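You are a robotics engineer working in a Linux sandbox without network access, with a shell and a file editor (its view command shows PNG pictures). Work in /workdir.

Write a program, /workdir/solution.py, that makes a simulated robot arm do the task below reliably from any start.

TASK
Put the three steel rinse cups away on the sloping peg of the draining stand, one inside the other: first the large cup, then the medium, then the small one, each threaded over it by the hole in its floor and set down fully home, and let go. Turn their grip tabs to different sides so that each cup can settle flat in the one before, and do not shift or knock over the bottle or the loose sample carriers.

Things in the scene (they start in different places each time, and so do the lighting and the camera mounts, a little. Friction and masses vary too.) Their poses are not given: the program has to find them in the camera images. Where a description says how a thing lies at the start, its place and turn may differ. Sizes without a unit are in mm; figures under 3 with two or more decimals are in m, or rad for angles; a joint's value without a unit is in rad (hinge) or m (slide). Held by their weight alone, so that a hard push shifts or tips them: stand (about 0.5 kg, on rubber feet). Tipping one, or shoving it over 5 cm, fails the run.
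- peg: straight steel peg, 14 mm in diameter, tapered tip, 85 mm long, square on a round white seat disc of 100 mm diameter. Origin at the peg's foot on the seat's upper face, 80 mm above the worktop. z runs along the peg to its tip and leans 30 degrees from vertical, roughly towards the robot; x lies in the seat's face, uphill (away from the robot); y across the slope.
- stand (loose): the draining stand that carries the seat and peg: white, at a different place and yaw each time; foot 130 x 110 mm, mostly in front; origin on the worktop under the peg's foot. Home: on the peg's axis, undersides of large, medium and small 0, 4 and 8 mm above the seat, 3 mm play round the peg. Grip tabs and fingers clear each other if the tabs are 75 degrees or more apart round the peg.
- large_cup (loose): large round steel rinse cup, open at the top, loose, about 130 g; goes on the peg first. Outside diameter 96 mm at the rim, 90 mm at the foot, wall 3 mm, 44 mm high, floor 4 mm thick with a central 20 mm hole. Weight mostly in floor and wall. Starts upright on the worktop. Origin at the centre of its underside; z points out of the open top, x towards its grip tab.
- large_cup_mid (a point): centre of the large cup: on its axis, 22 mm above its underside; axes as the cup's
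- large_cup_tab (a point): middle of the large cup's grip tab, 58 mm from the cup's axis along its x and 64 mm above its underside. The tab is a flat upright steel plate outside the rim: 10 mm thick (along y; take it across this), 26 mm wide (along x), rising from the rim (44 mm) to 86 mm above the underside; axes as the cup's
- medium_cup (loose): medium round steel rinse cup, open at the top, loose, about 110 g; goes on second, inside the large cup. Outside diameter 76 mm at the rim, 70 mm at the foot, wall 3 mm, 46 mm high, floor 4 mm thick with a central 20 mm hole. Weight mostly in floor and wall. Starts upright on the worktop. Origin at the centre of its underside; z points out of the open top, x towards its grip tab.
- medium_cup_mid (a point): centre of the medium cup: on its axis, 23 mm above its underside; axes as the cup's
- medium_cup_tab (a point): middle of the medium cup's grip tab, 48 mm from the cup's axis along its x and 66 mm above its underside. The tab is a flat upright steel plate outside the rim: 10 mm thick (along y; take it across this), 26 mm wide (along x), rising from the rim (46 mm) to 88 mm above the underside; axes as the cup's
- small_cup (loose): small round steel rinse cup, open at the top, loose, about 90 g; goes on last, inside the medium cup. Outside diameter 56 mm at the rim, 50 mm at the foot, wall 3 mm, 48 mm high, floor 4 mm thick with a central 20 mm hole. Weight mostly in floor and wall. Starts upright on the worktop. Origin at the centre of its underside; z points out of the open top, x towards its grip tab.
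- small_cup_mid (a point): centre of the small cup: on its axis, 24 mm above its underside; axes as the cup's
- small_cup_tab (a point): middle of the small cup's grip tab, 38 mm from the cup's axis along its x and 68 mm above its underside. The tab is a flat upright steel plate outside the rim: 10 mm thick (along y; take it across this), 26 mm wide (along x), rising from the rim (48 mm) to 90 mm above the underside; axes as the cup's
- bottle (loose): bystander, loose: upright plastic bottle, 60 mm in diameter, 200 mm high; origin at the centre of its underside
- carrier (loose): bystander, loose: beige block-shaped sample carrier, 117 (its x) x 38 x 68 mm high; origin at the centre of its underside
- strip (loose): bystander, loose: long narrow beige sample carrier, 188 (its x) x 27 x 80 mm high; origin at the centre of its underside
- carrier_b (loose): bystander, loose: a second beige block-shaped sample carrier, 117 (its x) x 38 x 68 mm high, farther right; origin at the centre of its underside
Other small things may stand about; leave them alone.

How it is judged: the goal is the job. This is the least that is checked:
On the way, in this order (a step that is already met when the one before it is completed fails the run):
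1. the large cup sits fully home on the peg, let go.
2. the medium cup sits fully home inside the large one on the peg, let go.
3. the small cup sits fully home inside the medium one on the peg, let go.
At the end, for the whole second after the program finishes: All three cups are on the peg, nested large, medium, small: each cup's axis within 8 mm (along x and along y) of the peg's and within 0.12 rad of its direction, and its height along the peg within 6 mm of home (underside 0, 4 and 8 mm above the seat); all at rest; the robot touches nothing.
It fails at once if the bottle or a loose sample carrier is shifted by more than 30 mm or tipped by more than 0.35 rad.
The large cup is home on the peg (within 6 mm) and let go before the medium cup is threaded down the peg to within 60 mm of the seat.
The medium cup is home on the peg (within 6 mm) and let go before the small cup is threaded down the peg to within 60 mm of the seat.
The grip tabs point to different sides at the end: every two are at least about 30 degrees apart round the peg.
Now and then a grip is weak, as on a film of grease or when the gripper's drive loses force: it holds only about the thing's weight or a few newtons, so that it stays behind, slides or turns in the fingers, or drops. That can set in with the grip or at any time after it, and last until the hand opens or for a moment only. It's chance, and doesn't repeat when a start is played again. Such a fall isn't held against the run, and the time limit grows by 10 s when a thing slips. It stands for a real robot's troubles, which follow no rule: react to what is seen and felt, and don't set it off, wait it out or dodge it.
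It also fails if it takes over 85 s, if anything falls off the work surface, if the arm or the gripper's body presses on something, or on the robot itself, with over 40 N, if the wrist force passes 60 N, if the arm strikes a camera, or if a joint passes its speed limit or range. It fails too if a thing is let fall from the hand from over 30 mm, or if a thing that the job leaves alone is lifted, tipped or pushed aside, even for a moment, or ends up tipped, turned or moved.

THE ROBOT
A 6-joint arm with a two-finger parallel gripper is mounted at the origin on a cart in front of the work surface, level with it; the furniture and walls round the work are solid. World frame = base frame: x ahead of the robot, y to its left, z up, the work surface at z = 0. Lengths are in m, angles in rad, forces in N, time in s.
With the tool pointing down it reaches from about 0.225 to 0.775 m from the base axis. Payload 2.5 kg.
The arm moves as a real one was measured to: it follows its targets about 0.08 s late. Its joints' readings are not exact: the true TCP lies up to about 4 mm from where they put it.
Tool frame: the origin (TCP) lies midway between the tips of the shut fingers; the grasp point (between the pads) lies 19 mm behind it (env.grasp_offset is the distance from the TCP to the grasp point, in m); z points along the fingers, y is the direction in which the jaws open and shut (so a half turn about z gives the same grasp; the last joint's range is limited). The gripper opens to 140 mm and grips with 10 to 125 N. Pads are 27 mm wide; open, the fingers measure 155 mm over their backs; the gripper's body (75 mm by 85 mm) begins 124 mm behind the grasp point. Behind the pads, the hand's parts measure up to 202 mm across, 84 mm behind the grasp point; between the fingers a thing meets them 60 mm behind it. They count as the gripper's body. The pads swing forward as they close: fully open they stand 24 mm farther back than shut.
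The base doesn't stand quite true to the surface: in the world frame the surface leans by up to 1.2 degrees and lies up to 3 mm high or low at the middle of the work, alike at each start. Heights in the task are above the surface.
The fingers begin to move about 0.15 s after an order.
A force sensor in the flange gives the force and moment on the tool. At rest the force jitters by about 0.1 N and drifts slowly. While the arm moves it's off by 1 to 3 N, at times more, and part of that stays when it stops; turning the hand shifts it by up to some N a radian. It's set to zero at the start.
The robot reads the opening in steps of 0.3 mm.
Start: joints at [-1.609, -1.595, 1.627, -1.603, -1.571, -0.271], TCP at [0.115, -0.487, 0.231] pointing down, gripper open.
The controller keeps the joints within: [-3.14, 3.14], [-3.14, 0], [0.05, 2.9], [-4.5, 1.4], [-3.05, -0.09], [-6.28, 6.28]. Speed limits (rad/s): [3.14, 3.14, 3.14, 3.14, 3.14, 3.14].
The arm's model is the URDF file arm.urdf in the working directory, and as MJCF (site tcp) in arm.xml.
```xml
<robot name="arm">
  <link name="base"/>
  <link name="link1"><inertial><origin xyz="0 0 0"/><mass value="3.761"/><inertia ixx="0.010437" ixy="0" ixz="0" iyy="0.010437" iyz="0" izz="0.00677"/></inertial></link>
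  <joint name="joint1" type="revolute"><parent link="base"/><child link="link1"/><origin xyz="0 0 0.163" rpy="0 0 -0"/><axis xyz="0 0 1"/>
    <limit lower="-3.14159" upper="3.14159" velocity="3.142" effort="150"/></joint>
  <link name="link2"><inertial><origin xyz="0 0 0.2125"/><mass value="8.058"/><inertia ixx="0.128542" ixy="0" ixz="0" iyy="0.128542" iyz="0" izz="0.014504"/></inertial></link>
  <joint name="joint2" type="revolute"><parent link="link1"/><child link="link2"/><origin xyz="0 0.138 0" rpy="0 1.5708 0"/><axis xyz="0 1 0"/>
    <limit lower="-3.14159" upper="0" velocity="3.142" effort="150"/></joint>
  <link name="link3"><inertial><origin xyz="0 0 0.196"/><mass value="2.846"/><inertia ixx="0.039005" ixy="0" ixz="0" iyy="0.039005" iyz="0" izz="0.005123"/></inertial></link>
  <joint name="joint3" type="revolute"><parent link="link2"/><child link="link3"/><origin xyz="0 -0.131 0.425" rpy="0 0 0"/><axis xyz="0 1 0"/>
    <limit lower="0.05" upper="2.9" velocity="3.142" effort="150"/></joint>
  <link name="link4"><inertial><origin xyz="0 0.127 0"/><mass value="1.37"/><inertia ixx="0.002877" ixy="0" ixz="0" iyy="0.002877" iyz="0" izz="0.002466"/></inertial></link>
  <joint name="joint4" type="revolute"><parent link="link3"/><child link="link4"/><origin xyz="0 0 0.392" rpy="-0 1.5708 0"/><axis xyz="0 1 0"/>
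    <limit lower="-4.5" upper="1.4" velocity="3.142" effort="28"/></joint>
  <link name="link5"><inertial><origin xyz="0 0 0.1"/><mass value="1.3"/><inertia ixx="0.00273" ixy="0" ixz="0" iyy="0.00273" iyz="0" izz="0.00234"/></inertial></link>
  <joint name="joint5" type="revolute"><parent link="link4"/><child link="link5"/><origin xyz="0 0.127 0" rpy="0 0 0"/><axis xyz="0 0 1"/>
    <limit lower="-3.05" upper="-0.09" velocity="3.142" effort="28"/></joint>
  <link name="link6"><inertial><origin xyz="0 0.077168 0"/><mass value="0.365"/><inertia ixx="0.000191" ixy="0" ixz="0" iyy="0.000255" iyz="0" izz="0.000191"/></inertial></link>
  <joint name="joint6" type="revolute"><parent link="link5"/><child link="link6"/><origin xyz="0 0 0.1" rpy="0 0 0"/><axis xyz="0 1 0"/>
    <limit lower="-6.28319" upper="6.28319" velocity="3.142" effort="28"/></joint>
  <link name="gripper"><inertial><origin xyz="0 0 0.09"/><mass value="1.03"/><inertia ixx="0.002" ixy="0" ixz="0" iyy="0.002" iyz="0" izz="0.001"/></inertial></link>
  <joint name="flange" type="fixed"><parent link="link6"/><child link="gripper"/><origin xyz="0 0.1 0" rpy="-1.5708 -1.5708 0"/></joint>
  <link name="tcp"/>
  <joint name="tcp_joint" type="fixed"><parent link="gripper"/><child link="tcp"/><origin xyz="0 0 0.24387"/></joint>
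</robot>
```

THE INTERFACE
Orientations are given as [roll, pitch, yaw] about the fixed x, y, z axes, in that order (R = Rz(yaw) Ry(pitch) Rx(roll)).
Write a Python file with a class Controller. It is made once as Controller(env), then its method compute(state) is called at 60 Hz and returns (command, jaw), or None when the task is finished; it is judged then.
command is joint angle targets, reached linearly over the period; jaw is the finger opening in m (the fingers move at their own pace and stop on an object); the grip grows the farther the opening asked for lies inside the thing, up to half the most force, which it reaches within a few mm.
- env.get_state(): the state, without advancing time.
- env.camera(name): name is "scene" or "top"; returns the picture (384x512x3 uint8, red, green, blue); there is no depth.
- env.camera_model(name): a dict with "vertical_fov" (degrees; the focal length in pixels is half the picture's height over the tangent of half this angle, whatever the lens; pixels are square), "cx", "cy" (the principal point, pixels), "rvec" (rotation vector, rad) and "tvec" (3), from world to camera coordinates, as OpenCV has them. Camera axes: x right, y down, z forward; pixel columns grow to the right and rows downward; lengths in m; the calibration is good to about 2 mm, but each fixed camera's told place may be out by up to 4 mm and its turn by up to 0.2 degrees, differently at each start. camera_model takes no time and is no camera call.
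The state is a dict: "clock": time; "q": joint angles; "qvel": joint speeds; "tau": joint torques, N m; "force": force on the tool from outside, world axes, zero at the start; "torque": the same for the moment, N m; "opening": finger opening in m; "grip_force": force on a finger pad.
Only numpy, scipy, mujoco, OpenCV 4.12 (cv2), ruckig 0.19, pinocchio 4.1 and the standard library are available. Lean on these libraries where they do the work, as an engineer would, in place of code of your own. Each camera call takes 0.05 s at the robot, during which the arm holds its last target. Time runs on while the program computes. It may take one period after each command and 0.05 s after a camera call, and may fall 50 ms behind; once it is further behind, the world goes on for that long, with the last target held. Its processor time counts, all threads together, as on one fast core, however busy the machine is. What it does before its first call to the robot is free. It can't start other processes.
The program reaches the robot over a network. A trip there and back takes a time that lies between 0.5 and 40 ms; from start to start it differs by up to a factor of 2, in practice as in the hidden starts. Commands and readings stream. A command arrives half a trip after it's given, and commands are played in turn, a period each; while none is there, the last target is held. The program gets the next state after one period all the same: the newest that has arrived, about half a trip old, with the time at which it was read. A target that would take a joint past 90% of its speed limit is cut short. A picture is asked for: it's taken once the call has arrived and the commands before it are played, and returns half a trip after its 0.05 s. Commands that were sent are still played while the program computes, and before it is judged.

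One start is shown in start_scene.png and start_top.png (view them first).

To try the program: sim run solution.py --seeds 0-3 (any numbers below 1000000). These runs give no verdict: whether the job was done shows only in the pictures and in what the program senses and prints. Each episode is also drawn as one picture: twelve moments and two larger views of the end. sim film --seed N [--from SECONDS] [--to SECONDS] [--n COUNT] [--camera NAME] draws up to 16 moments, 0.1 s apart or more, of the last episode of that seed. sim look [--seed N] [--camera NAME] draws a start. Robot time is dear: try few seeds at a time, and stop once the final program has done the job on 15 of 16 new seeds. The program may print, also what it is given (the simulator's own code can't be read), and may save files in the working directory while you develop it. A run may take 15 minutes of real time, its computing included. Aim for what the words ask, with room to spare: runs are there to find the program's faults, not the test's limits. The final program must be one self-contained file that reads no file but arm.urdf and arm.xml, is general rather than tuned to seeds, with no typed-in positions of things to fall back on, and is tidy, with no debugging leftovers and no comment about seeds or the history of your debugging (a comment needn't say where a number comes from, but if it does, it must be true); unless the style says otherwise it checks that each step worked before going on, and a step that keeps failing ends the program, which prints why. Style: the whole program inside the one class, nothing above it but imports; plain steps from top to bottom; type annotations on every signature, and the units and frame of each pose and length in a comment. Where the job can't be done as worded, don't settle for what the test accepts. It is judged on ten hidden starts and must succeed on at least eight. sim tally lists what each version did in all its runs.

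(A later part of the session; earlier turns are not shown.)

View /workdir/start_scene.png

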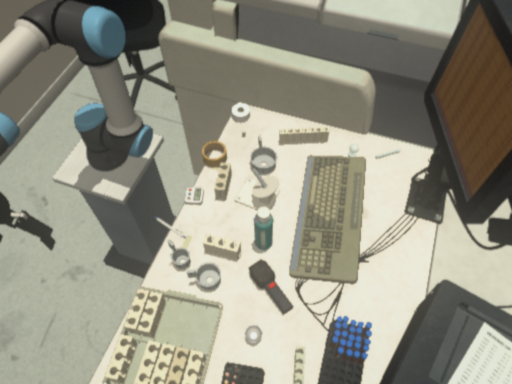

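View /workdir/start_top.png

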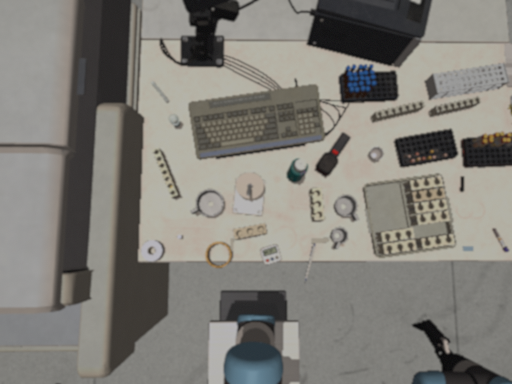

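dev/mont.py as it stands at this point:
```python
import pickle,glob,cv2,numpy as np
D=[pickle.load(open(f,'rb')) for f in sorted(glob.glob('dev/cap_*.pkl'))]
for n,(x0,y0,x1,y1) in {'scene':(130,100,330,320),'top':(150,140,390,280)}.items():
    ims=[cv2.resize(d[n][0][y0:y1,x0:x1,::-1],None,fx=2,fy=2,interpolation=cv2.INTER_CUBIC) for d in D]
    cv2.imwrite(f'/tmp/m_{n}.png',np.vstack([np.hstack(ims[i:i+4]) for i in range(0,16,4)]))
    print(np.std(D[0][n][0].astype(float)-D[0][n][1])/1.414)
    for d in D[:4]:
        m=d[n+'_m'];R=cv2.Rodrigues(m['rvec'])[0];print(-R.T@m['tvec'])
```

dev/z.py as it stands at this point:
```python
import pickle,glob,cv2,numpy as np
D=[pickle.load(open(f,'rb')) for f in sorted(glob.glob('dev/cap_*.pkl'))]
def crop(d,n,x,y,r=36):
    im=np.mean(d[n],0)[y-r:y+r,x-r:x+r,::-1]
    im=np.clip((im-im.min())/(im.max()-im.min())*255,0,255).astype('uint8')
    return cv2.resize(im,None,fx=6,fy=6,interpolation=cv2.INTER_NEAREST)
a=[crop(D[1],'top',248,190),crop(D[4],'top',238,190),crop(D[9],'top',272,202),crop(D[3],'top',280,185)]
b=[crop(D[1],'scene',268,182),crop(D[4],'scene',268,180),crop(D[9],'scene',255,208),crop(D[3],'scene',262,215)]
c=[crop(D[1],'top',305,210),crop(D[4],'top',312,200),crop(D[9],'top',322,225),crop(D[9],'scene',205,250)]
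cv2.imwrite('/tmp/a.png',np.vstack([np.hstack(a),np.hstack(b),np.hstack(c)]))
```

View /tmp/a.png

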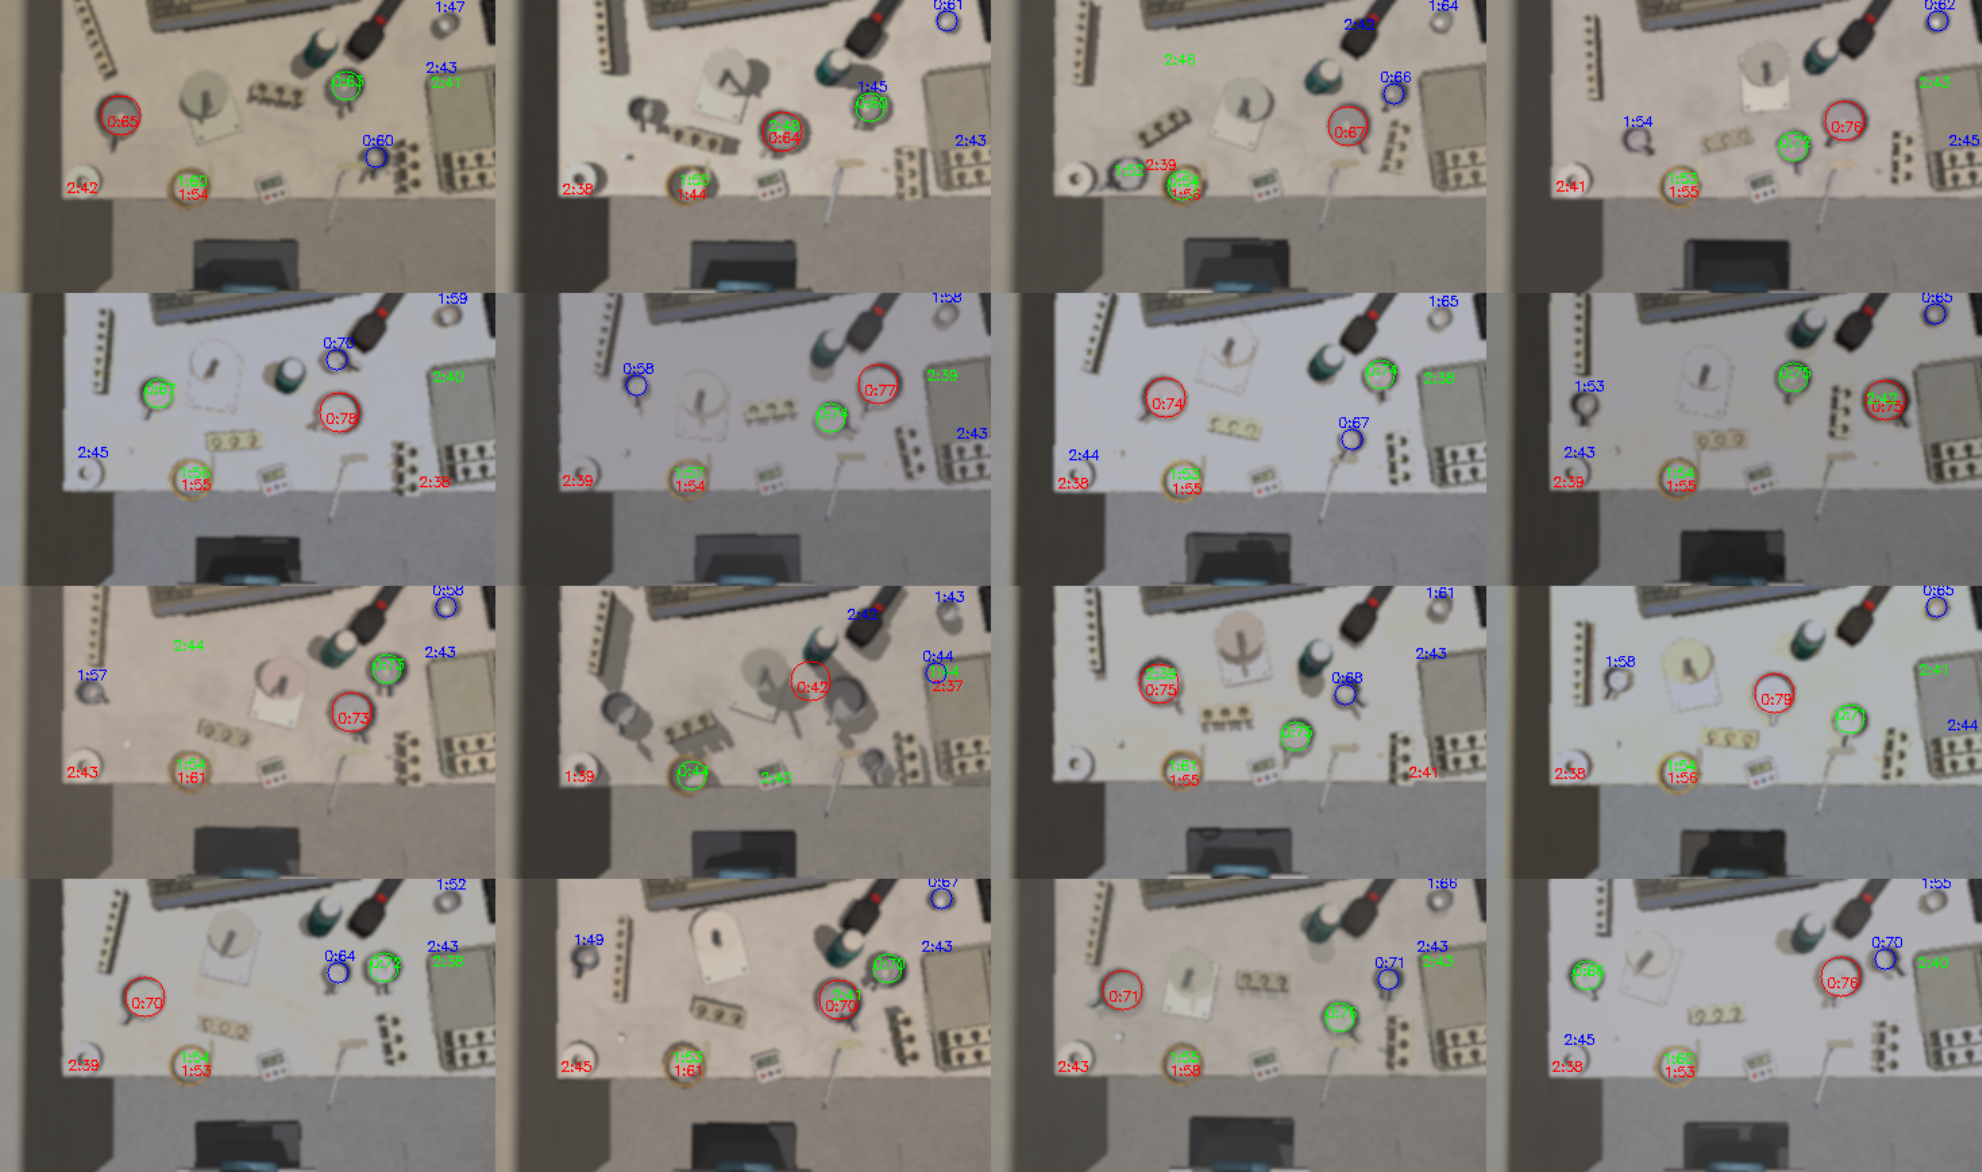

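```bash
cd /workdir; cat > dev/vis.py <<'E'
import cv2, mujoco, numpy as np
from scipy import ndimage
from scipy.spatial.transform import Rotation

class V:
    CAMERAS=("top","scene")
    CUPS={"large":(0.048,0.044),"medium":(0.038,0.046),"small":(0.028,0.048)}
    G=dict(fx=-.025,fz=.008,ft=.003,seat=.006,px=.0,phx=.015,phy=.02,taper=.012,tip=.003,blur=1.0)
    def __init__(self,env):
        self.env=env
        self.PEG=self.frame([0,0,.08],[0,-np.pi/6,0])
        self.cams=[]
        for n in self.CAMERAS:
            m=env.camera_model(n);R=cv2.Rodrigues(np.asarray(m['rvec']))[0];f=192/np.tan(np.radians(m['vertical_fov'])/2)
            K=np.array([[f,0,m['cx']],[0,f,m['cy']],[0,0,1]])
            self.cams.append((K@R,-R.T@m['tvec']))
        self.build()
        self.light=np.zeros(2);self.seen={};self.n=0
    @staticmethod
    def frame(p,rpy=(0,0,0)):
        T=np.eye(4);T[:3,:3]=Rotation.from_euler('xyz',rpy).as_matrix();T[:3,3]=p;return T
    def build(self):
        G=self.G
        spec=mujoco.MjSpec();T=mujoco.mjtGeom;parts=[]
        def add(body,part,**k): body.add_geom(contype=0,conaffinity=0,**k);parts.append(part)
        def lathe(name,prof,n=20):
            a=np.arange(n)*2*np.pi/n;k=1+np.pi**2/(3*n*n)
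            v=[[k*r*np.cos(t),k*r*np.sin(t),z] for r,z in prof for t in a];f=[]
            for i in range(len(prof)):
                for j in range(n):
                    lo,hi=i*n,(i+1)%len(prof)*n;f+=[lo+j,lo+(j+1)%n,hi+(j+1)%n,lo+j,hi+(j+1)%n,hi+j]
            spec.add_mesh(name=name,uservert=np.ravel(v),userface=f);return dict(type=T.mjGEOM_MESH,meshname=name)
        add(spec.worldbody.add_body(name='table',mocap=True),'table',type=T.mjGEOM_BOX,size=[.5,.5,.01],pos=[0,0,-.0102])
        for n,(r,h) in self.CUPS.items():
            b=spec.worldbody.add_body(name=n,mocap=True)
            add(b,n,**lathe(n,[(.01,0),(r-.003,0),(r,h),(r-.003,h),(r-.006,.004),(.01,.004)]))
            add(b,n,type=T.mjGEOM_BOX,size=[.013,.005,.021],pos=[r+.01,0,h+.021],group=1)
        b=spec.worldbody.add_body(name='stand',mocap=True);q=[np.cos(np.pi/12),0,-np.sin(np.pi/12),0]
        add(b,'peg',pos=self.PEG[:3,3],quat=q,**lathe('peg',[(.001,0),(.007,0),(.007,.085-G['taper']),(G['tip'],.085),(.001,.085)],10))
        add(b,'seat',pos=(self.PEG@[0,0,-G['seat']/2,1])[:3],quat=q,type=T.mjGEOM_CYLINDER,size=[.05,G['seat']/2,0])
        add(b,'foot',pos=[G['fx'],0,G['fz']-G['ft']],type=T.mjGEOM_BOX,size=[.065,.055,G['ft']])
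        add(b,'foot',pos=[G['px'],0,.036],type=T.mjGEOM_BOX,size=[G['phx'],G['phy'],.032])
        b=spec.worldbody.add_body(name='bottle',mocap=True)
        add(b,'bottle',pos=[0,0,.08],type=T.mjGEOM_CYLINDER,size=[.03,.08,0])
        add(b,'bottle',pos=[0,0,.18],type=T.mjGEOM_CYLINDER,size=[.02,.02,0])
        self.m=spec.compile();self.d=mujoco.MjData(self.m);self.parts=np.array(parts+['table'])
    def project(self,c,P):
        M,e=self.cams[c];h=(P-e)@M.T;return h[...,:2]/h[...,2:]
    def snap(self):
        self.rgb=[self.env.camera(n).astype('f4') for n in self.CAMERAS]
        self.gray=[cv2.cvtColor(i,cv2.COLOR_RGB2GRAY) for i in self.rgb]
    def cast(self,o,rays,tabs):
        n=len(rays);g=np.zeros(n,np.int32);d=np.zeros(n);no=np.zeros(3*n)
        mujoco.mj_multiRay(self.m,self.d,o,rays.ravel(),np.array([1,tabs,0,0,0,0],np.uint8),True,-1,g,d,no,n,50.)
        return g,d,no.reshape(-1,3)
    def window(self,c,name,T,margin=4):
        centre,r=([-.015,0,.06],.105) if name=='stand' else ([.005,0,.035],self.CUPS[name][0]+.035)
        p=(T@[*centre,1])[:3];M,e=self.cams[c]
        k=int(r*np.linalg.norm(np.cross(M[0],M[2]))/(M[2]@(p-e)))+margin
        u,v=np.clip(self.project(c,p).round().astype(int),k,[511-k,383-k])
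        return np.s_[v-k:v+k+1,u-k:u+k+1]
    def render(self,c,name,T,light,win,ss=1,tabs=True):
        self.n+=1
        self.d.mocap_pos[:]=[0,0,-5]
        for n,P in {**{k:v[c] for k,v in self.seen.items()},name:T,'table':self.frame(T[:3,3])}.items():
            i=self.m.body(n).mocapid[0];self.d.mocap_pos[i]=P[:3,3];mujoco.mju_mat2Quat(self.d.mocap_quat[i],P[:3,:3].ravel())
        mujoco.mj_kinematics(self.m,self.d);mujoco.mj_comPos(self.m,self.d)
        M,e=self.cams[c]
        v,u=np.meshgrid(*[(np.arange(s.start*ss,s.stop*ss)+.5)/ss-.5 for s in win],indexing='ij')
        rays=np.stack([u,v,np.ones_like(u)],-1).reshape(-1,3)@np.linalg.inv(M).T
        g,d,no=self.cast(e,rays,tabs)
        L=np.array([*light,1.]);L/=np.linalg.norm(L);lamp=T[:3,3]+10*L
        _,d2,_=self.cast(lamp,e+rays*d[:,None]-lamp,tabs)
        sun=np.maximum(no@L,0)*(d2>1-5e-5)/L[2]
        own=['peg','seat','foot'] if name=='stand' else [name]
        mine=np.isin(self.parts,own)[g];table=(self.parts=='table')[g]
        ch=[mine,~mine&~table,table,table*sun]
        for p in own:
            k=(self.parts==p)[g];ch+=[k,k*sun,k*no[:,2]]
            if p not in('seat','foot'): ch+=[k*no[:,0],k*no[:,1]]
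        A=np.stack(ch,-1).astype('f4').reshape(*u.shape,-1)
        A=cv2.GaussianBlur(A,(0,0),self.G['blur']*ss)
        h,w=u.shape
        return A.reshape(h//ss,ss,w//ss,ss,-1).mean((1,3))
    def region(self,A,grow=3):
        k=cv2.getStructuringElement(cv2.MORPH_ELLIPSE,(2*grow+1,)*2)
        return (cv2.dilate(A[...,0],k)>.5)&(A[...,1]<.05)
    def shade(self,A,I,mask):
        B=A[mask][:,2:].astype(float);y=I[mask];w=np.ones(len(y));s=.05*np.percentile(y,90)
        for _ in range(3):
            Bw=B*w[:,None];k=np.linalg.solve(Bw.T@B+.02*np.eye(B.shape[1]),Bw.T@y);r=(y-B@k)/s;w=1/(1+r*r)
        return k,w,np.mean(np.log1p(r*r)),np.mean(np.log1p(((y-np.median(y))/s)**2))
    def triangulate(self,pts):
        P=[];b=0
        for (M,e),p in zip(self.cams,pts):
            d=(p-e)/np.linalg.norm(p-e);P.append(np.eye(3)-np.outer(d,d));b=b+P[-1]@e
        x=np.linalg.solve(sum(P),b)
        return x,[x-Q@(x-e) for Q,(M,e) in zip(P,self.cams)]
    def fit(self,name,Ts,steps=4,ss=2,axes=(2,),light=False,dbg=None):
        Ts=np.array(Ts);L=self.light.copy();nx=len(axes)+2*light
        for it in range(steps):
            H=np.eye(4+nx)*1e-3;g=np.zeros(4+nx);cost=0;base=0
            for c,T in enumerate(Ts):
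                win=self.window(c,name,T);I=self.gray[c][win]
                A=self.render(c,name,T,L,win,ss);mask=self.region(A,5 if light else 3)
                if mask.sum()<30: return Ts,L,0
                k,w,e,e0=self.shade(A,I,mask);cost+=e;base+=e0;model=A[...,2:]@k
                gv,gu=np.gradient(model);J=[-gu,-gv]
                for a in axes: J.append(self.render(c,name,T@self.frame([0,0,0],np.eye(3)[a]*.06),L,win,ss)[...,2:]@k-model)
                if light:
                    for dl in np.eye(2): J.append(self.render(c,name,T,L+dl*.06,win,ss)[...,2:]@k-model)
                J=np.stack(J,-1)[mask];B=A[mask][:,2:];Bw=B*w[:,None]
                J=J-B@np.linalg.solve(Bw.T@B+.02*np.eye(B.shape[1]),Bw.T@J)
                ix=np.r_[2*c,2*c+1,4:4+nx];Jw=J*w[:,None]
                H[np.ix_(ix,ix)]+=Jw.T@J;g[ix]+=Jw.T@(I-model)[mask]
                if dbg is not None and it==steps-1: dbg.append(np.hstack([I,model,128+3*(I-model)*mask]))
            s=np.clip(np.linalg.solve(H,g),-1.5,1.5);pts=[]
            for c,T in enumerate(Ts):
                M,e=self.cams[c];pts.append(T[:3,3]+np.linalg.solve(M,[*s[2*c:2*c+2],0])*(M[2]@(T[:3,3]-e)))
            for i,a in enumerate(axes): Ts=Ts@self.frame([0,0,0],np.eye(3)[a]*.06*s[4+i])
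            if light: L=L+.06*s[-2:]
            Ts[:,:3,3]=self.triangulate(pts)[1]
        return Ts,L,1-cost/base
    def grid(self,step=.003):
        X,Y=np.meshgrid(np.arange(.25,.72,step),np.arange(-.45,.45,step),indexing='ij');return np.stack([X,Y,0*X],-1)
    def sample(self,c,img,P):
        return cv2.remap(img,self.project(c,P).astype('f4'),None,cv2.INTER_LINEAR)
    def peaks(self,score,n,size=15):
        ix=np.argwhere(score==ndimage.maximum_filter(score,size));return [tuple(i) for i in ix[np.argsort(-score[tuple(ix.T)])[:n]]]
    def find_bottle(self):
        P=self.grid();s=0
        for c,im in enumerate(self.rgb):
            r,g,b=np.moveaxis(im,-1,0);teal=np.clip((np.minimum(g,b)-r)/(g+20),0,.3).astype('f4')
            teal=cv2.GaussianBlur(teal,(0,0),4)
            s=s+sum(self.sample(c,teal,P+[0,0,z]) for z in (.02,.05,.08,.11,.14))*(1+c)
        i=self.peaks(s,1)[0];self.seen['bottle']=np.array([self.frame(P[i])]*2);return s[i]
    def peg_candidates(self):
        P=self.grid();yaws=np.radians(np.arange(-40,41,10));sc=[]
        maps=[]
        for c,I in enumerate(self.gray):
            cl=cv2.morphologyEx(I,cv2.MORPH_CLOSE,cv2.getStructuringElement(cv2.MORPH_ELLIPSE,(9,9)))
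            maps.append(cv2.dilate(cl-I,np.ones((3,3)))/np.percentile(self.sample(c,I,P),75))
        hs=np.array([.01,.025,.04,.055,.07])
        ortho=[[self.sample(c,maps[c],P+[0,0,.08+h*.866]) for h in hs] for c in (0,1)]
        plain=self.sample(0,self.gray[0],P+[0,0,.08]);plain/=np.percentile(plain,75)
        g=np.arange(-14,15)*.003;rr=np.hypot(*np.meshgrid(g,g));ring=((rr>.015)&(rr<.04)).astype('f4')
        white=cv2.filter2D(np.minimum(plain,.9),-1,ring/ring.sum())
        for y in yaws:
            s=[np.mean([np.minimum(ndimage.shift(o,np.array([np.cos(y),np.sin(y)])*h*.5/.003,order=0),.25) for o,h in zip(ortho[c],hs)],0) for c in (0,1)]
            sc.append(np.sqrt(s[0]*s[1])*white**4)
        sc=np.array(sc);best=sc.max(0)
        return [(self.frame(P[i],[0,0,yaws[sc[:,i[0],i[1]].argmax()]]),best[i]) for i in self.peaks(best,5)]
E
cat > dev/t1.py <<'E'
import sys,pickle,glob,time;sys.path.insert(0,'dev')
from vis import *
D=[pickle.load(open(f,'rb')) for f in sorted(glob.glob('dev/cap_*.pkl'))]
class Env:
    grasp_offset=.0188
    def __init__(s,d): s.d=d
    def camera_model(s,n): return s.d[n+'_m']
    def camera(s,n): return s.d[n][0]
if __name__=='__main__':
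  out=[]
  for d in D:
    v=V(Env(d));v.snap();t=time.time();sb=v.find_bottle();C=v.peg_candidates();print(round(time.time()-t,2),round(sb,2),[(T[:2,3].round(3).tolist(),round(float(s),3)) for T,s in C])
    im=v.rgb[0].astype('uint8')[...,::-1].copy()
    for i,(T,s) in enumerate(C): cv2.putText(im,str(i),v.project(0,(T@v.PEG)[:3,3]).astype(int),0,.4,(0,0,255))
    cv2.circle(im,v.project(0,v.seen['bottle'][0][:3,3]).astype(int),8,(0,255,255))
    out.append(cv2.resize(im[130:280,140:380],None,fx=2,fy=2))
  cv2.imwrite('/tmp/a.png',np.vstack([np.hstack(out[i:i+4]) for i in range(0,16,4)]))
E
python dev/t1.py
```

View /tmp/a.png

```text
0.15 2.14 [([0.598, 0.09], 0.124), ([0.43, 0.102], 0.119), ([0.499, -0.327], 0.116), ([0.61, 0.009], 0.114), ([0.433, 0.321], 0.111)]
0.14 2.56 [([0.463, 0.249], 0.135), ([0.625, 0.039], 0.135), ([0.547, 0.027], 0.113), ([0.466, -0.369], 0.105), ([0.67, -0.006], 0.103)]
0.14 1.81 [([0.568, -0.012], 0.14), ([0.457, 0.258], 0.13), ([0.442, 0.102], 0.127), ([0.538, 0.099], 0.124), ([0.517, -0.321], 0.12)]
0.09 2.79 [([0.637, -0.069], 0.147), ([0.439, 0.102], 0.145), ([0.514, -0.135], 0.141), ([0.499, -0.204], 0.14), ([0.577, -0.225], 0.134)]
0.13 2.29 [([0.628, 0.075], 0.153), ([0.568, 0.159], 0.152), ([0.49, 0.027], 0.146), ([0.427, 0.096], 0.145), ([0.502, -0.006], 0.142)]
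0.14 2.11 [([0.565, 0.09], 0.152), ([0.433, 0.099], 0.146), ([0.562, -0.261], 0.142), ([0.556, -0.192], 0.142), ([0.598, 0.195], 0.14)]
0.15 2.09 [([0.673, 0.024], 0.152), ([0.43, 0.099], 0.15), ([0.607, 0.141], 0.142), ([0.496, -0.255], 0.134), ([0.649, -0.303], 0.126)]
0.13 1.86 [([0.616, 0.063], 0.151), ([0.436, 0.105], 0.147), ([0.481, 0.069], 0.127), ([0.493, -0.024], 0.124), ([0.556, 0.288], 0.124)]
0.13 1.51 [([0.577, -0.075], 0.147), ([0.439, 0.111], 0.132), ([0.565, -0.219], 0.125), ([0.436, 0.318], 0.124), ([0.49, 0.036], 0.119)]
0.14 2.24 [([0.43, 0.315], 0.115), ([0.475, -0.36], 0.114), ([0.607, -0.045], 0.113), ([0.478, -0.324], 0.113), ([0.523, 0.072], 0.11)]
0.14 2.54 [([0.682, -0.003], 0.14), ([0.43, 0.102], 0.134), ([0.448, 0.069], 0.13), ([0.466, -0.159], 0.128), ([0.499, -0.126], 0.128)]
0.13 1.76 [([0.619, 0.105], 0.147), ([0.538, -0.123], 0.147), ([0.52, -0.066], 0.143), ([0.487, 0.045], 0.141), ([0.604, 0.21], 0.141)]
0.09 2.75 [([0.667, 0.036], 0.146), ([0.538, 0.174], 0.143), ([0.43, 0.096], 0.143), ([0.58, 0.207], 0.142), ([0.613, -0.252], 0.135)]
0.09 1.81 [([0.664, 0.057], 0.159), ([0.691, 0.237], 0.13), ([0.622, -0.381], 0.122), ([0.436, 0.102], 0.122), ([0.631, 0.303], 0.115)]
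0.09 2.81 [([0.583, 0.105], 0.152), ([0.433, 0.099], 0.142), ([0.532, -0.219], 0.141), ([0.598, 0.237], 0.13), ([0.586, -0.012], 0.128)]
0.11 2.86 [([0.631, 0.177], 0.148), ([0.622, -0.222], 0.139), ([0.586, 0.279], 0.138), ([0.43, 0.099], 0.136), ([0.562, -0.27], 0.133)]
```

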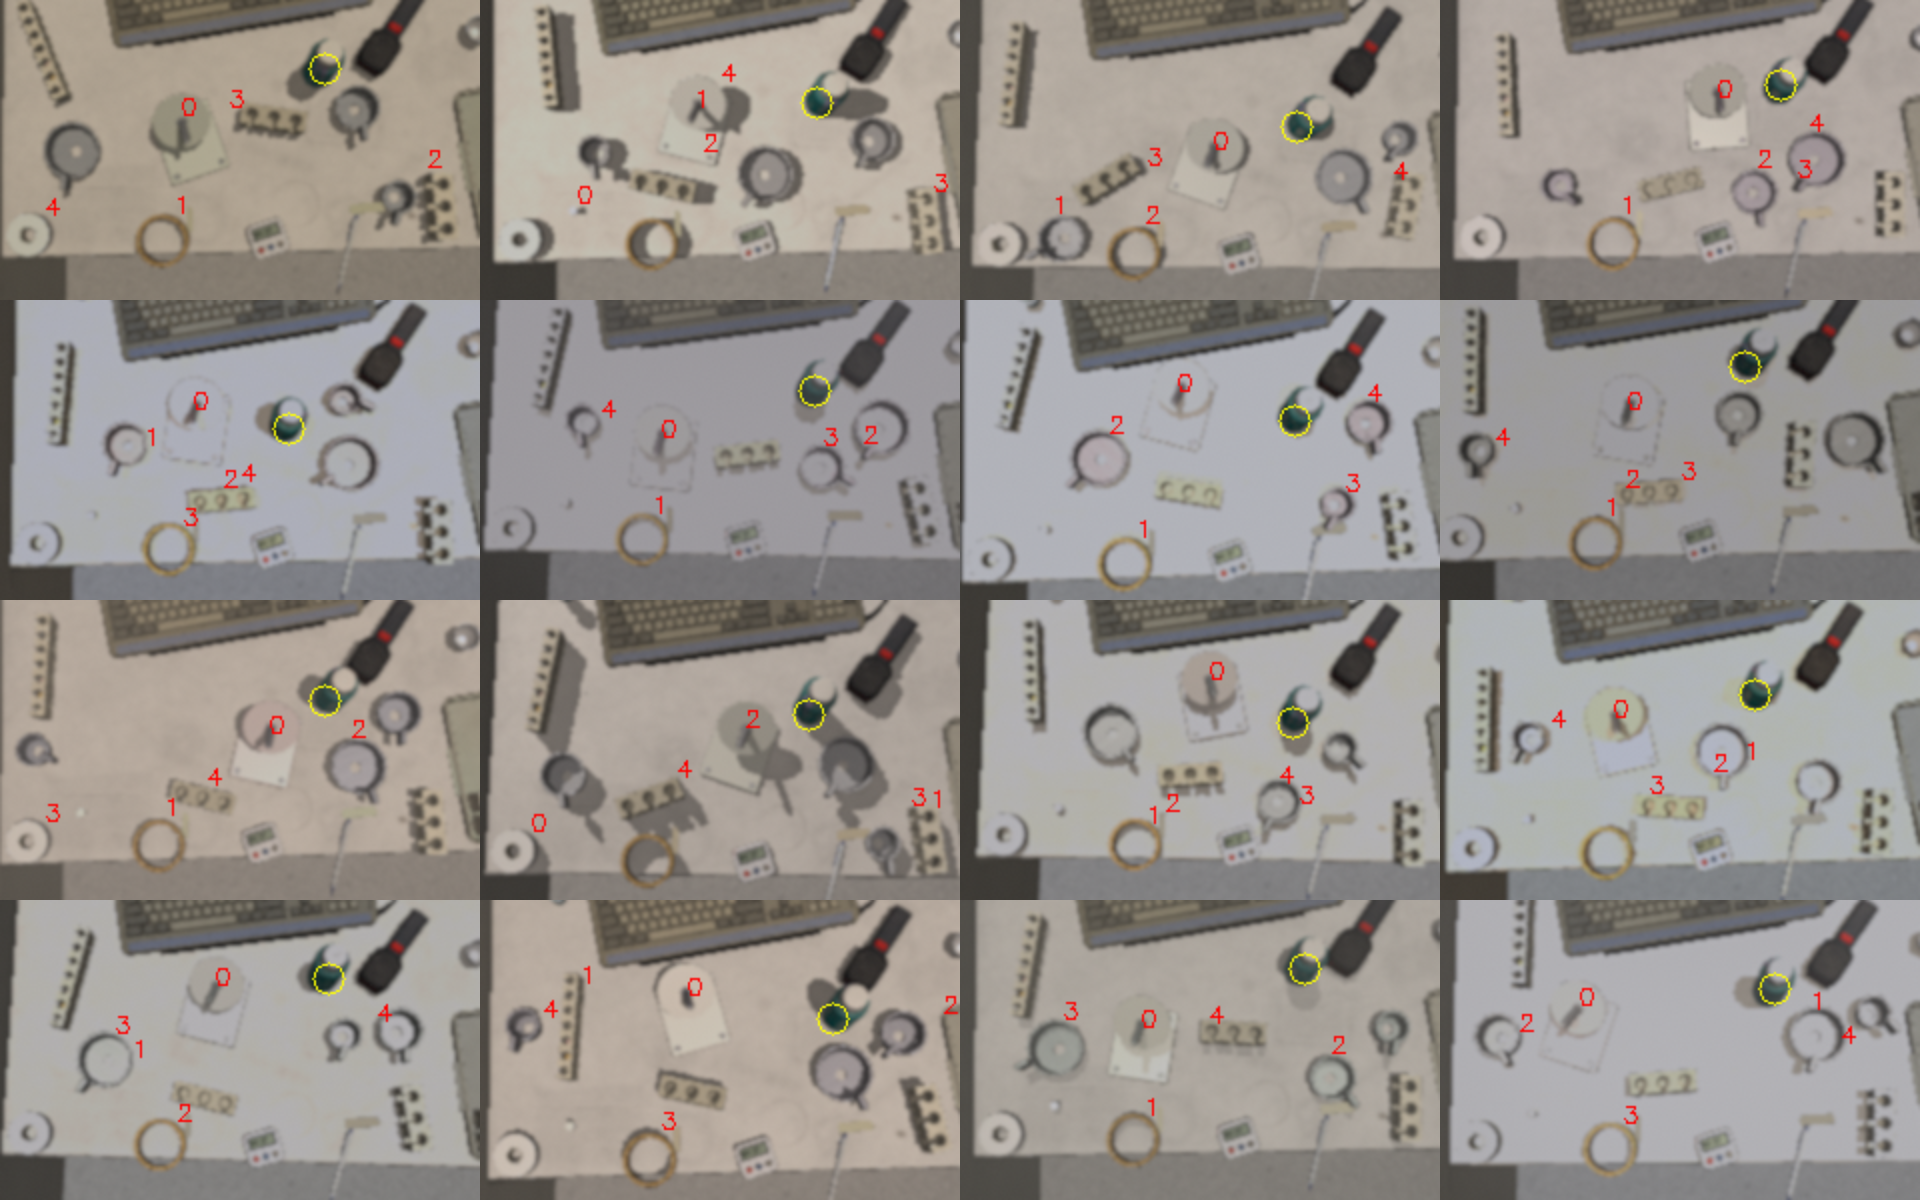

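```bash
cd /workdir; python - <<'E'
s=open('dev/vis.py').read()
i=s.index('    def peg_candidates')
s=s[:i]+'''    def peg_candidates(self,n=5):
        P=self.grid();yaws=np.radians(np.arange(-40,41,10));total=1
        ring=[(self.PEG@[r*np.cos(a),r*np.sin(a),0,1])[:3] for r in (.018,.034) for a in np.arange(10)*np.pi/5]
        for c,I in enumerate(self.gray):
            seat=np.array([self.sample(c,I,P+p) for p in ring]);level=np.median(seat,0)
            spread=np.abs(seat-level).mean(0)+.04*np.percentile(level,75);sc=[]
            for y in yaws:
                T=self.frame([0,0,0],[0,0,y])@self.PEG
                peg=np.array([self.sample(c,I,P+(T@[0,0,h,1])[:3]) for h in (.005,.02,.035,.05,.065)])
                sc.append(ndimage.maximum_filter(np.maximum(level-peg.mean(0),0)/(spread+peg.std(0)/2),5))
            total=total*np.array(sc)
        best=ndimage.gaussian_filter(total.max(0),1)
        return [(self.frame(P[i],[0,0,yaws[total[:,i[0],i[1]].argmax()]]),best[i]) for i in self.peaks(best,n)]
    def cost(self,name,Ts,L,grow=None,cams=(0,1)):
        t=0
        for c in cams:
            win=self.window(c,name,Ts[c]);A=self.render(c,name,Ts[c],L,win)
            t+=self.shade(A,self.gray[c][win],A[...,1]<2)[2]
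        return t
    def find_stand(self,dbg=None):
        res=[]
        C=self.peg_candidates(3)
        for T,s in C:
            if s<.5*C[0][1]: break
            self.light=np.zeros(2)
            Ts,_,q=self.fit('stand',[T,T],3,1)
            Ls=[r*np.array([np.cos(a),np.sin(a)]) for r,n in ((0,1),(.2,6),(.45,10),(.75,14),(1.1,16),(1.5,16)) for a in np.arange(n)*2*np.pi/n]
            self.light=min(Ls,key=lambda L:self.cost('stand',Ts,L))
            Ts,self.light,q=self.fit('stand',Ts,5,1,light=True)
            res.append(self.fit('stand',Ts,3,2,light=True,dbg=dbg))
        self.seen['stand'],self.light,q=max(res,key=lambda r:r[2])
        return [round(float(r[2]),2) for r in res]
'''
open('dev/vis.py','w').write(s)
E
python dev/t1.py; cat > dev/t2.py <<'E'
from t1 import *
np.set_printoptions(precision=4,suppress=True)
out=[];R=[]
for d in D:
    v=V(Env(d));v.snap();t=time.time();v.find_bottle();dbg=[];q=v.find_stand(dbg);T=v.seen['stand']
    print(round(time.time()-t,2),v.n,q,v.light,T[:,:3,3].mean(0),(T[0,:3,3]-T[1,:3,3])*1000,np.degrees(np.arctan2(T[0,1,0],T[0,0,0])).round(1))
    out.append(np.vstack([cv2.resize(np.clip(x,0,255).astype('uint8'),(480,160),interpolation=cv2.INTER_NEAREST) for x in dbg[:2]]));R.append((v.seen,v.light))
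pickle.dump(R,open('dev/st.pkl','wb'))
cv2.imwrite('/tmp/a.png',np.vstack([np.hstack(out[i:i+4]) for i in range(0,16,4)]))
E
OMP_NUM_THREADS=1 python dev/t2.py
```

View /tmp/a.png

```text
0.29 2.14 [([0.589, 0.087], 10.92), ([0.427, 0.111], 4.895), ([0.409, 0.165], 3.908), ([0.403, -0.201], 3.301), ([0.718, -0.144], 3.237)]
0.28 2.56 [([0.631, 0.033], 15.19), ([0.427, 0.315], 4.352), ([0.685, -0.219], 3.687), ([0.553, -0.003], 3.642), ([0.619, -0.378], 3.205)]
0.45 1.81 [([0.571, -0.012], 12.851), ([0.565, -0.237], 6.379), ([0.616, -0.333], 4.878), ([0.448, 0.222], 4.016), ([0.433, 0.105], 3.942)]
0.37 2.79 [([0.652, -0.069], 14.701), ([0.574, -0.24], 6.943), ([0.433, 0.099], 6.061), ([0.514, -0.132], 6.025), ([0.409, 0.156], 4.598)]
0.32 2.29 [([0.64, 0.069], 21.853), ([0.574, -0.201], 11.287), ([0.646, -0.153], 5.553), ([0.427, 0.315], 4.862), ([0.403, 0.165], 4.402)]
0.44 2.11 [([0.574, 0.087], 12.787), ([0.637, -0.291], 11.941), ([0.556, -0.192], 10.136), ([0.61, -0.327], 4.387), ([0.433, 0.105], 4.283)]
0.44 2.09 [([0.685, 0.015], 19.263), ([0.649, -0.306], 9.393), ([0.427, 0.105], 5.938), ([0.415, 0.312], 5.281), ([0.679, -0.219], 4.957)]
0.45 1.86 [([0.625, 0.06], 21.676), ([0.601, -0.33], 7.463), ([0.64, -0.132], 5.902), ([0.433, 0.105], 5.197), ([0.421, 0.315], 4.509)]
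0.44 1.51 [([0.589, -0.075], 13.729), ([0.646, -0.306], 4.063), ([0.559, -0.228], 3.901), ([0.433, 0.108], 3.801), ([0.421, -0.198], 3.571)]
0.44 2.24 [([0.607, -0.048], 8.588), ([0.469, -0.324], 5.202), ([0.682, -0.222], 3.934), ([0.415, 0.309], 3.708), ([0.415, -0.252], 3.086)]
0.45 2.54 [([0.679, -0.003], 11.604), ([0.505, -0.129], 7.769), ([0.628, 0.156], 5.679), ([0.646, -0.204], 5.061), ([0.418, 0.315], 4.818)]
0.42 1.76 [([0.628, 0.099], 13.371), ([0.538, -0.249], 11.942), ([0.604, -0.087], 11.873), ([0.412, 0.156], 5.168), ([0.421, 0.312], 5.098)]
0.41 2.75 [([0.673, 0.03], 13.597), ([0.634, -0.294], 9.512), ([0.43, 0.105], 5.393), ([0.421, 0.312], 4.9), ([0.415, 0.159], 4.63)]
0.41 1.81 [([0.673, 0.057], 23.475), ([0.565, -0.21], 4.477), ([0.43, 0.108], 3.827), ([0.418, -0.198], 3.6), ([0.622, -0.315], 3.462)]
0.41 2.81 [([0.589, 0.102], 15.167), ([0.526, -0.222], 6.093), ([0.433, 0.105], 4.125), ([0.403, 0.162], 3.616), ([0.571, -0.285], 3.401)]
0.42 2.86 [([0.622, -0.234], 12.945), ([0.628, 0.177], 12.813), ([0.64, -0.336], 4.61), ([0.421, 0.315], 4.166), ([0.43, 0.108], 4.004)]
2.02 202 [0.79] [ 0.1554 -0.206 ] [ 0.5893  0.0903 -0.0056] [-2.1305 -1.1791 -0.2607] 18.4
1.47 202 [0.83] [0.0636 0.5558] [0.6318 0.0356 0.0056] [2.2047 1.1905 0.3192] -17.7
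1.26 202 [0.8] [0.0057 0.1771] [ 0.5718 -0.0142  0.0111] [3.0849 1.6381 0.2117] -20.8
1.22 202 [0.75] [-0.0389  0.0133] [ 0.6509 -0.0676 -0.0005] [0.0394 0.0214 0.0042] 2.2
2.55 404 [0.6, 0.16] [-0.0979 -0.1909] [ 0.639   0.0702 -0.0018] [-1.3542 -0.7705 -0.2253] -10.8
3.42 606 [0.67, 0.21, 0.16] [ 0.1945 -0.0409] [0.5755 0.0893 0.0028] [-1.7836 -1.063  -0.237 ] -0.2
2.05 202 [0.36] [-1.016  0.068] [ 0.6828  0.0169 -0.0032] [1.6612 0.9242 0.2697] -17.6
1.72 202 [0.75] [-0.0099 -0.0568] [0.6273 0.0598 0.0033] [0.9529 0.4796 0.1271] -9.7
1.37 202 [0.78] [-0.0994 -0.1748] [ 0.5894 -0.0771  0.0038] [-2.7403 -1.4744 -0.1778] -15.2
2.91 404 [0.82, 0.38] [0.7103 0.7029] [ 0.6059 -0.0438 -0.0023] [-1.0432 -0.584  -0.1029] -20.5
2.26 404 [0.78, 0.16] [0.2462 0.0065] [ 0.6804 -0.004   0.011 ] [3.2271 1.8673 0.5651] 11.8
3.34 606 [0.67, 0.21, 0.21] [-0.0598  0.0868] [ 0.6281  0.1049 -0.0045] [-6.1613 -3.2668 -1.0261] 17.6
2.62 404 [0.76, 0.01] [ 0.0225 -0.1466] [ 0.6725  0.0331 -0.0081] [-0.3069 -0.1766 -0.0534] -12.4
1.3 202 [0.66] [-1.3087 -0.497 ] [ 0.6722  0.0583 -0.0062] [1.4423 0.8259 0.2781] 12.2
1.23 202 [0.64] [-0.0108 -0.0668] [0.5892 0.1036 0.0007] [-1.9138 -1.0517 -0.2569] -9.7
2.37 404 [0.15, 0.65] [ 0.0076 -0.2358] [ 0.6286  0.1807 -0.0026] [-2.4731 -1.3259 -0.514 ] -17.2
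```

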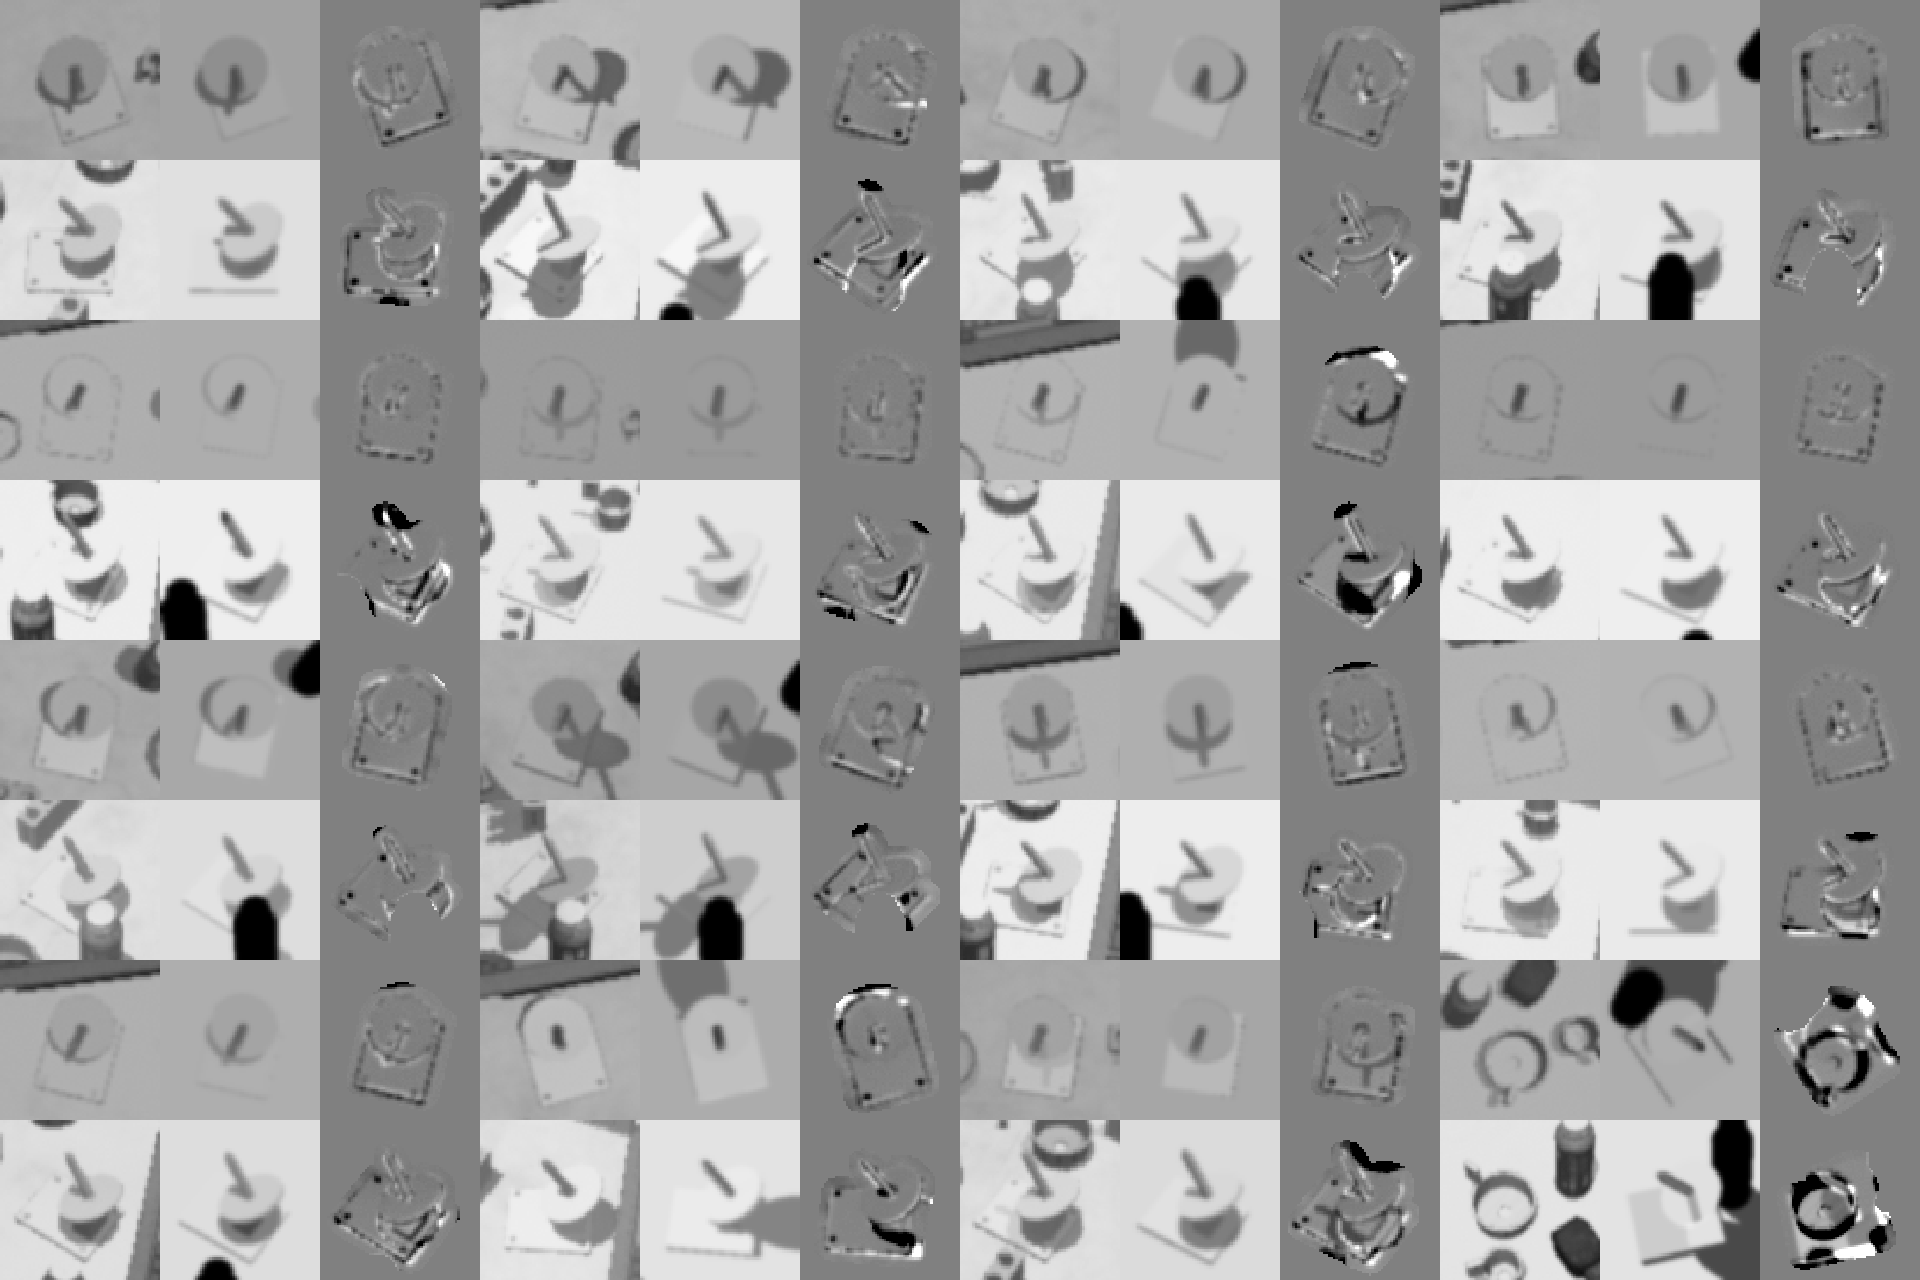

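```bash
cd /workdir; python - <<'E'
s=open('dev/vis.py').read()
s=s.replace("t+=self.shade(A,self.gray[c][win],A[...,1]<2)[2]","t+=self.shade(A,self.gray[c][win],self.region(A,grow or 2))[2]")
s=s.replace("self.region(A,5 if light else 3)","self.region(A,3)")
s=s.replace("add(b,'foot',pos=[G['px'],0,.036],type=T.mjGEOM_BOX,size=[G['phx'],G['phy'],.032])","add(b,'foot',pos=[G['px'],0,.033],type=T.mjGEOM_CYLINDER if G['cyl'] else T.mjGEOM_BOX,size=[G['phx'],.028,0] if G['cyl'] else [G['phx'],G['phy'],.028])")
s=s.replace("blur=1.0)","blur=1.0,cyl=0,pr=.007)").replace("(.007,0),(.007,.085","(G['pr'],0),(G['pr'],.085")
open('dev/vis.py','w').write(s)
E
export OMP_NUM_THREADS=1; python dev/t2.py; cat > dev/t3.py <<'E'
from t1 import *
from multiprocessing import Pool
R=pickle.load(open('dev/st.pkl','rb'))
def one(a):
    i,G,(seen,L),refit=a;V.G=G;v=V(Env(D[i]));v.snap();v.seen=dict(seen);v.light=L
    if refit: v.seen['stand'],v.light,q=v.fit('stand',seen['stand'],2,3,light=True);return v.seen,v.light
    t=0
    for c in (0,1):
        T=seen['stand'][c];win=v.window(c,'stand',T);A=v.render(c,'stand',T,L,win,3);k,w,e,_=v.shade(A,v.gray[c][win],A[...,1]<.05);t+=e
    return t
G=dict(V.G);st=dict(fx=.001,fz=.001,ft=.001,seat=.001,px=.003,phx=.002,phy=.002,taper=.003,tip=.001,blur=.1,pr=.0003)
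with Pool(4) as p:
    f=lambda G:sum(p.map(one,[(i,G,R[i],0) for i in range(16)]))
    for it in range(4):
        b=f(G)
        for k,s in st.items():
            for sg in (1,-1):
                while G[k]+sg*s>0 or k in('fx','px'):
                    H={**G,k:round(G[k]+sg*s,5)};e=f(H)
                    if e<b-1e-3:b,G=e,H
                    else:break
        print(b,G,f({**G,'cyl':1,'phx':G['phy']}),flush=True);R=p.map(one,[(i,G,R[i],1) for i in range(16)])
E
time python dev/t3.py
```

```text
1.78 202 [0.8] [ 0.1556 -0.2057] [ 0.5891  0.0907 -0.0062] [-2.1329 -1.1804 -0.261 ] 18.4
1.99 202 [0.83] [0.0597 0.5573] [0.6318 0.0357 0.0056] [2.1409 1.1559 0.31  ] -17.6
1.73 202 [0.82] [0.0033 0.1816] [ 0.5719 -0.0141  0.0108] [3.0153 1.6008 0.207 ] -20.9
1.36 202 [0.76] [-0.039   0.0164] [ 0.6511 -0.0672 -0.0007] [-0.2701 -0.1465 -0.0288] 2.5
3.11 404 [0.65, 0.21] [-0.0989 -0.1881] [ 0.6391  0.0702 -0.0017] [-1.4241 -0.8102 -0.2369] -10.4
3.26 606 [0.7, 0.15, 0.19] [ 0.1932 -0.0421] [0.5755 0.0891 0.0029] [-1.6003 -0.9542 -0.2128] -0.7
1.18 202 [0.67] [0.0563 0.0266] [ 0.6847  0.0172 -0.0026] [-0.0286 -0.0158 -0.0047] -15.9
1.18 202 [0.75] [-0.0112 -0.0567] [0.6273 0.0597 0.0036] [1.0656 0.5365 0.1422] -9.7
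1.35 202 [0.82] [-0.0966 -0.17  ] [ 0.5895 -0.0769  0.0031] [-2.8898 -1.5541 -0.1879] -15.0
2.31 404 [0.84, 0.4] [0.6849 0.6566] [ 0.606  -0.0441 -0.0024] [-0.9156 -0.5128 -0.0903] -21.1
2.32 404 [0.79, 0.23] [0.2462 0.0064] [ 0.6804 -0.0041  0.011 ] [3.2607 1.8869 0.571 ] 11.7
3.76 606 [0.7, 0.22, 0.38] [-0.0633  0.086 ] [ 0.628   0.1049 -0.0045] [-6.1295 -3.2503 -1.0206] 17.4
2.26 404 [0.78, 0.22] [ 0.0214 -0.1456] [ 0.6725  0.033  -0.008 ] [-0.282  -0.1623 -0.0491] -12.4
1.78 202 [0.81] [-0.2529 -0.191 ] [ 0.6731  0.0585 -0.0029] [-0.8839 -0.5026 -0.1703] 14.3
1.2 202 [0.71] [-0.0101 -0.0651] [0.589  0.104  0.0003] [-2.0784 -1.1416 -0.2786] -9.5
2.15 404 [0.15, 0.69] [ 0.0079 -0.2329] [ 0.6285  0.1807 -0.0024] [-2.3793 -1.276  -0.4946] -17.3
17.722619119193624 {'fx': -0.03, 'fz': 0.008, 'ft': 0.002, 'seat': 0.004, 'px': 0.006, 'phx': 0.015, 'phy': 0.024, 'taper': 0.021, 'tip': 0.003, 'blur': 0.8, 'cyl': 0, 'pr': 0.007} 17.808663200788047
17.596624113347772 {'fx': -0.031, 'fz': 0.008, 'ft': 0.002, 'seat': 0.003, 'px': 0.006, 'phx': 0.015, 'phy': 0.024, 'taper': 0.018, 'tip': 0.002, 'blur': 0.8, 'cyl': 0, 'pr': 0.007} 17.68838419113297
17.647471933296885 {'fx': -0.031, 'fz': 0.008, 'ft': 0.002, 'seat': 0.003, 'px': 0.006, 'phx': 0.015, 'phy': 0.024, 'taper': 0.018, 'tip': 0.002, 'blur': 0.8, 'cyl': 0, 'pr': 0.007} 17.741032497694164
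17.629171748209593 {'fx': -0.031, 'fz': 0.008, 'ft': 0.002, 'seat': 0.003, 'px': 0.006, 'phx': 0.015, 'phy': 0.024, 'taper': 0.018, 'tip': 0.002, 'blur': 0.8, 'cyl': 0, 'pr': 0.007} 17.722744285906117

real	0m52.:00s
user	3m7.324s
sys	0m4.040s
```

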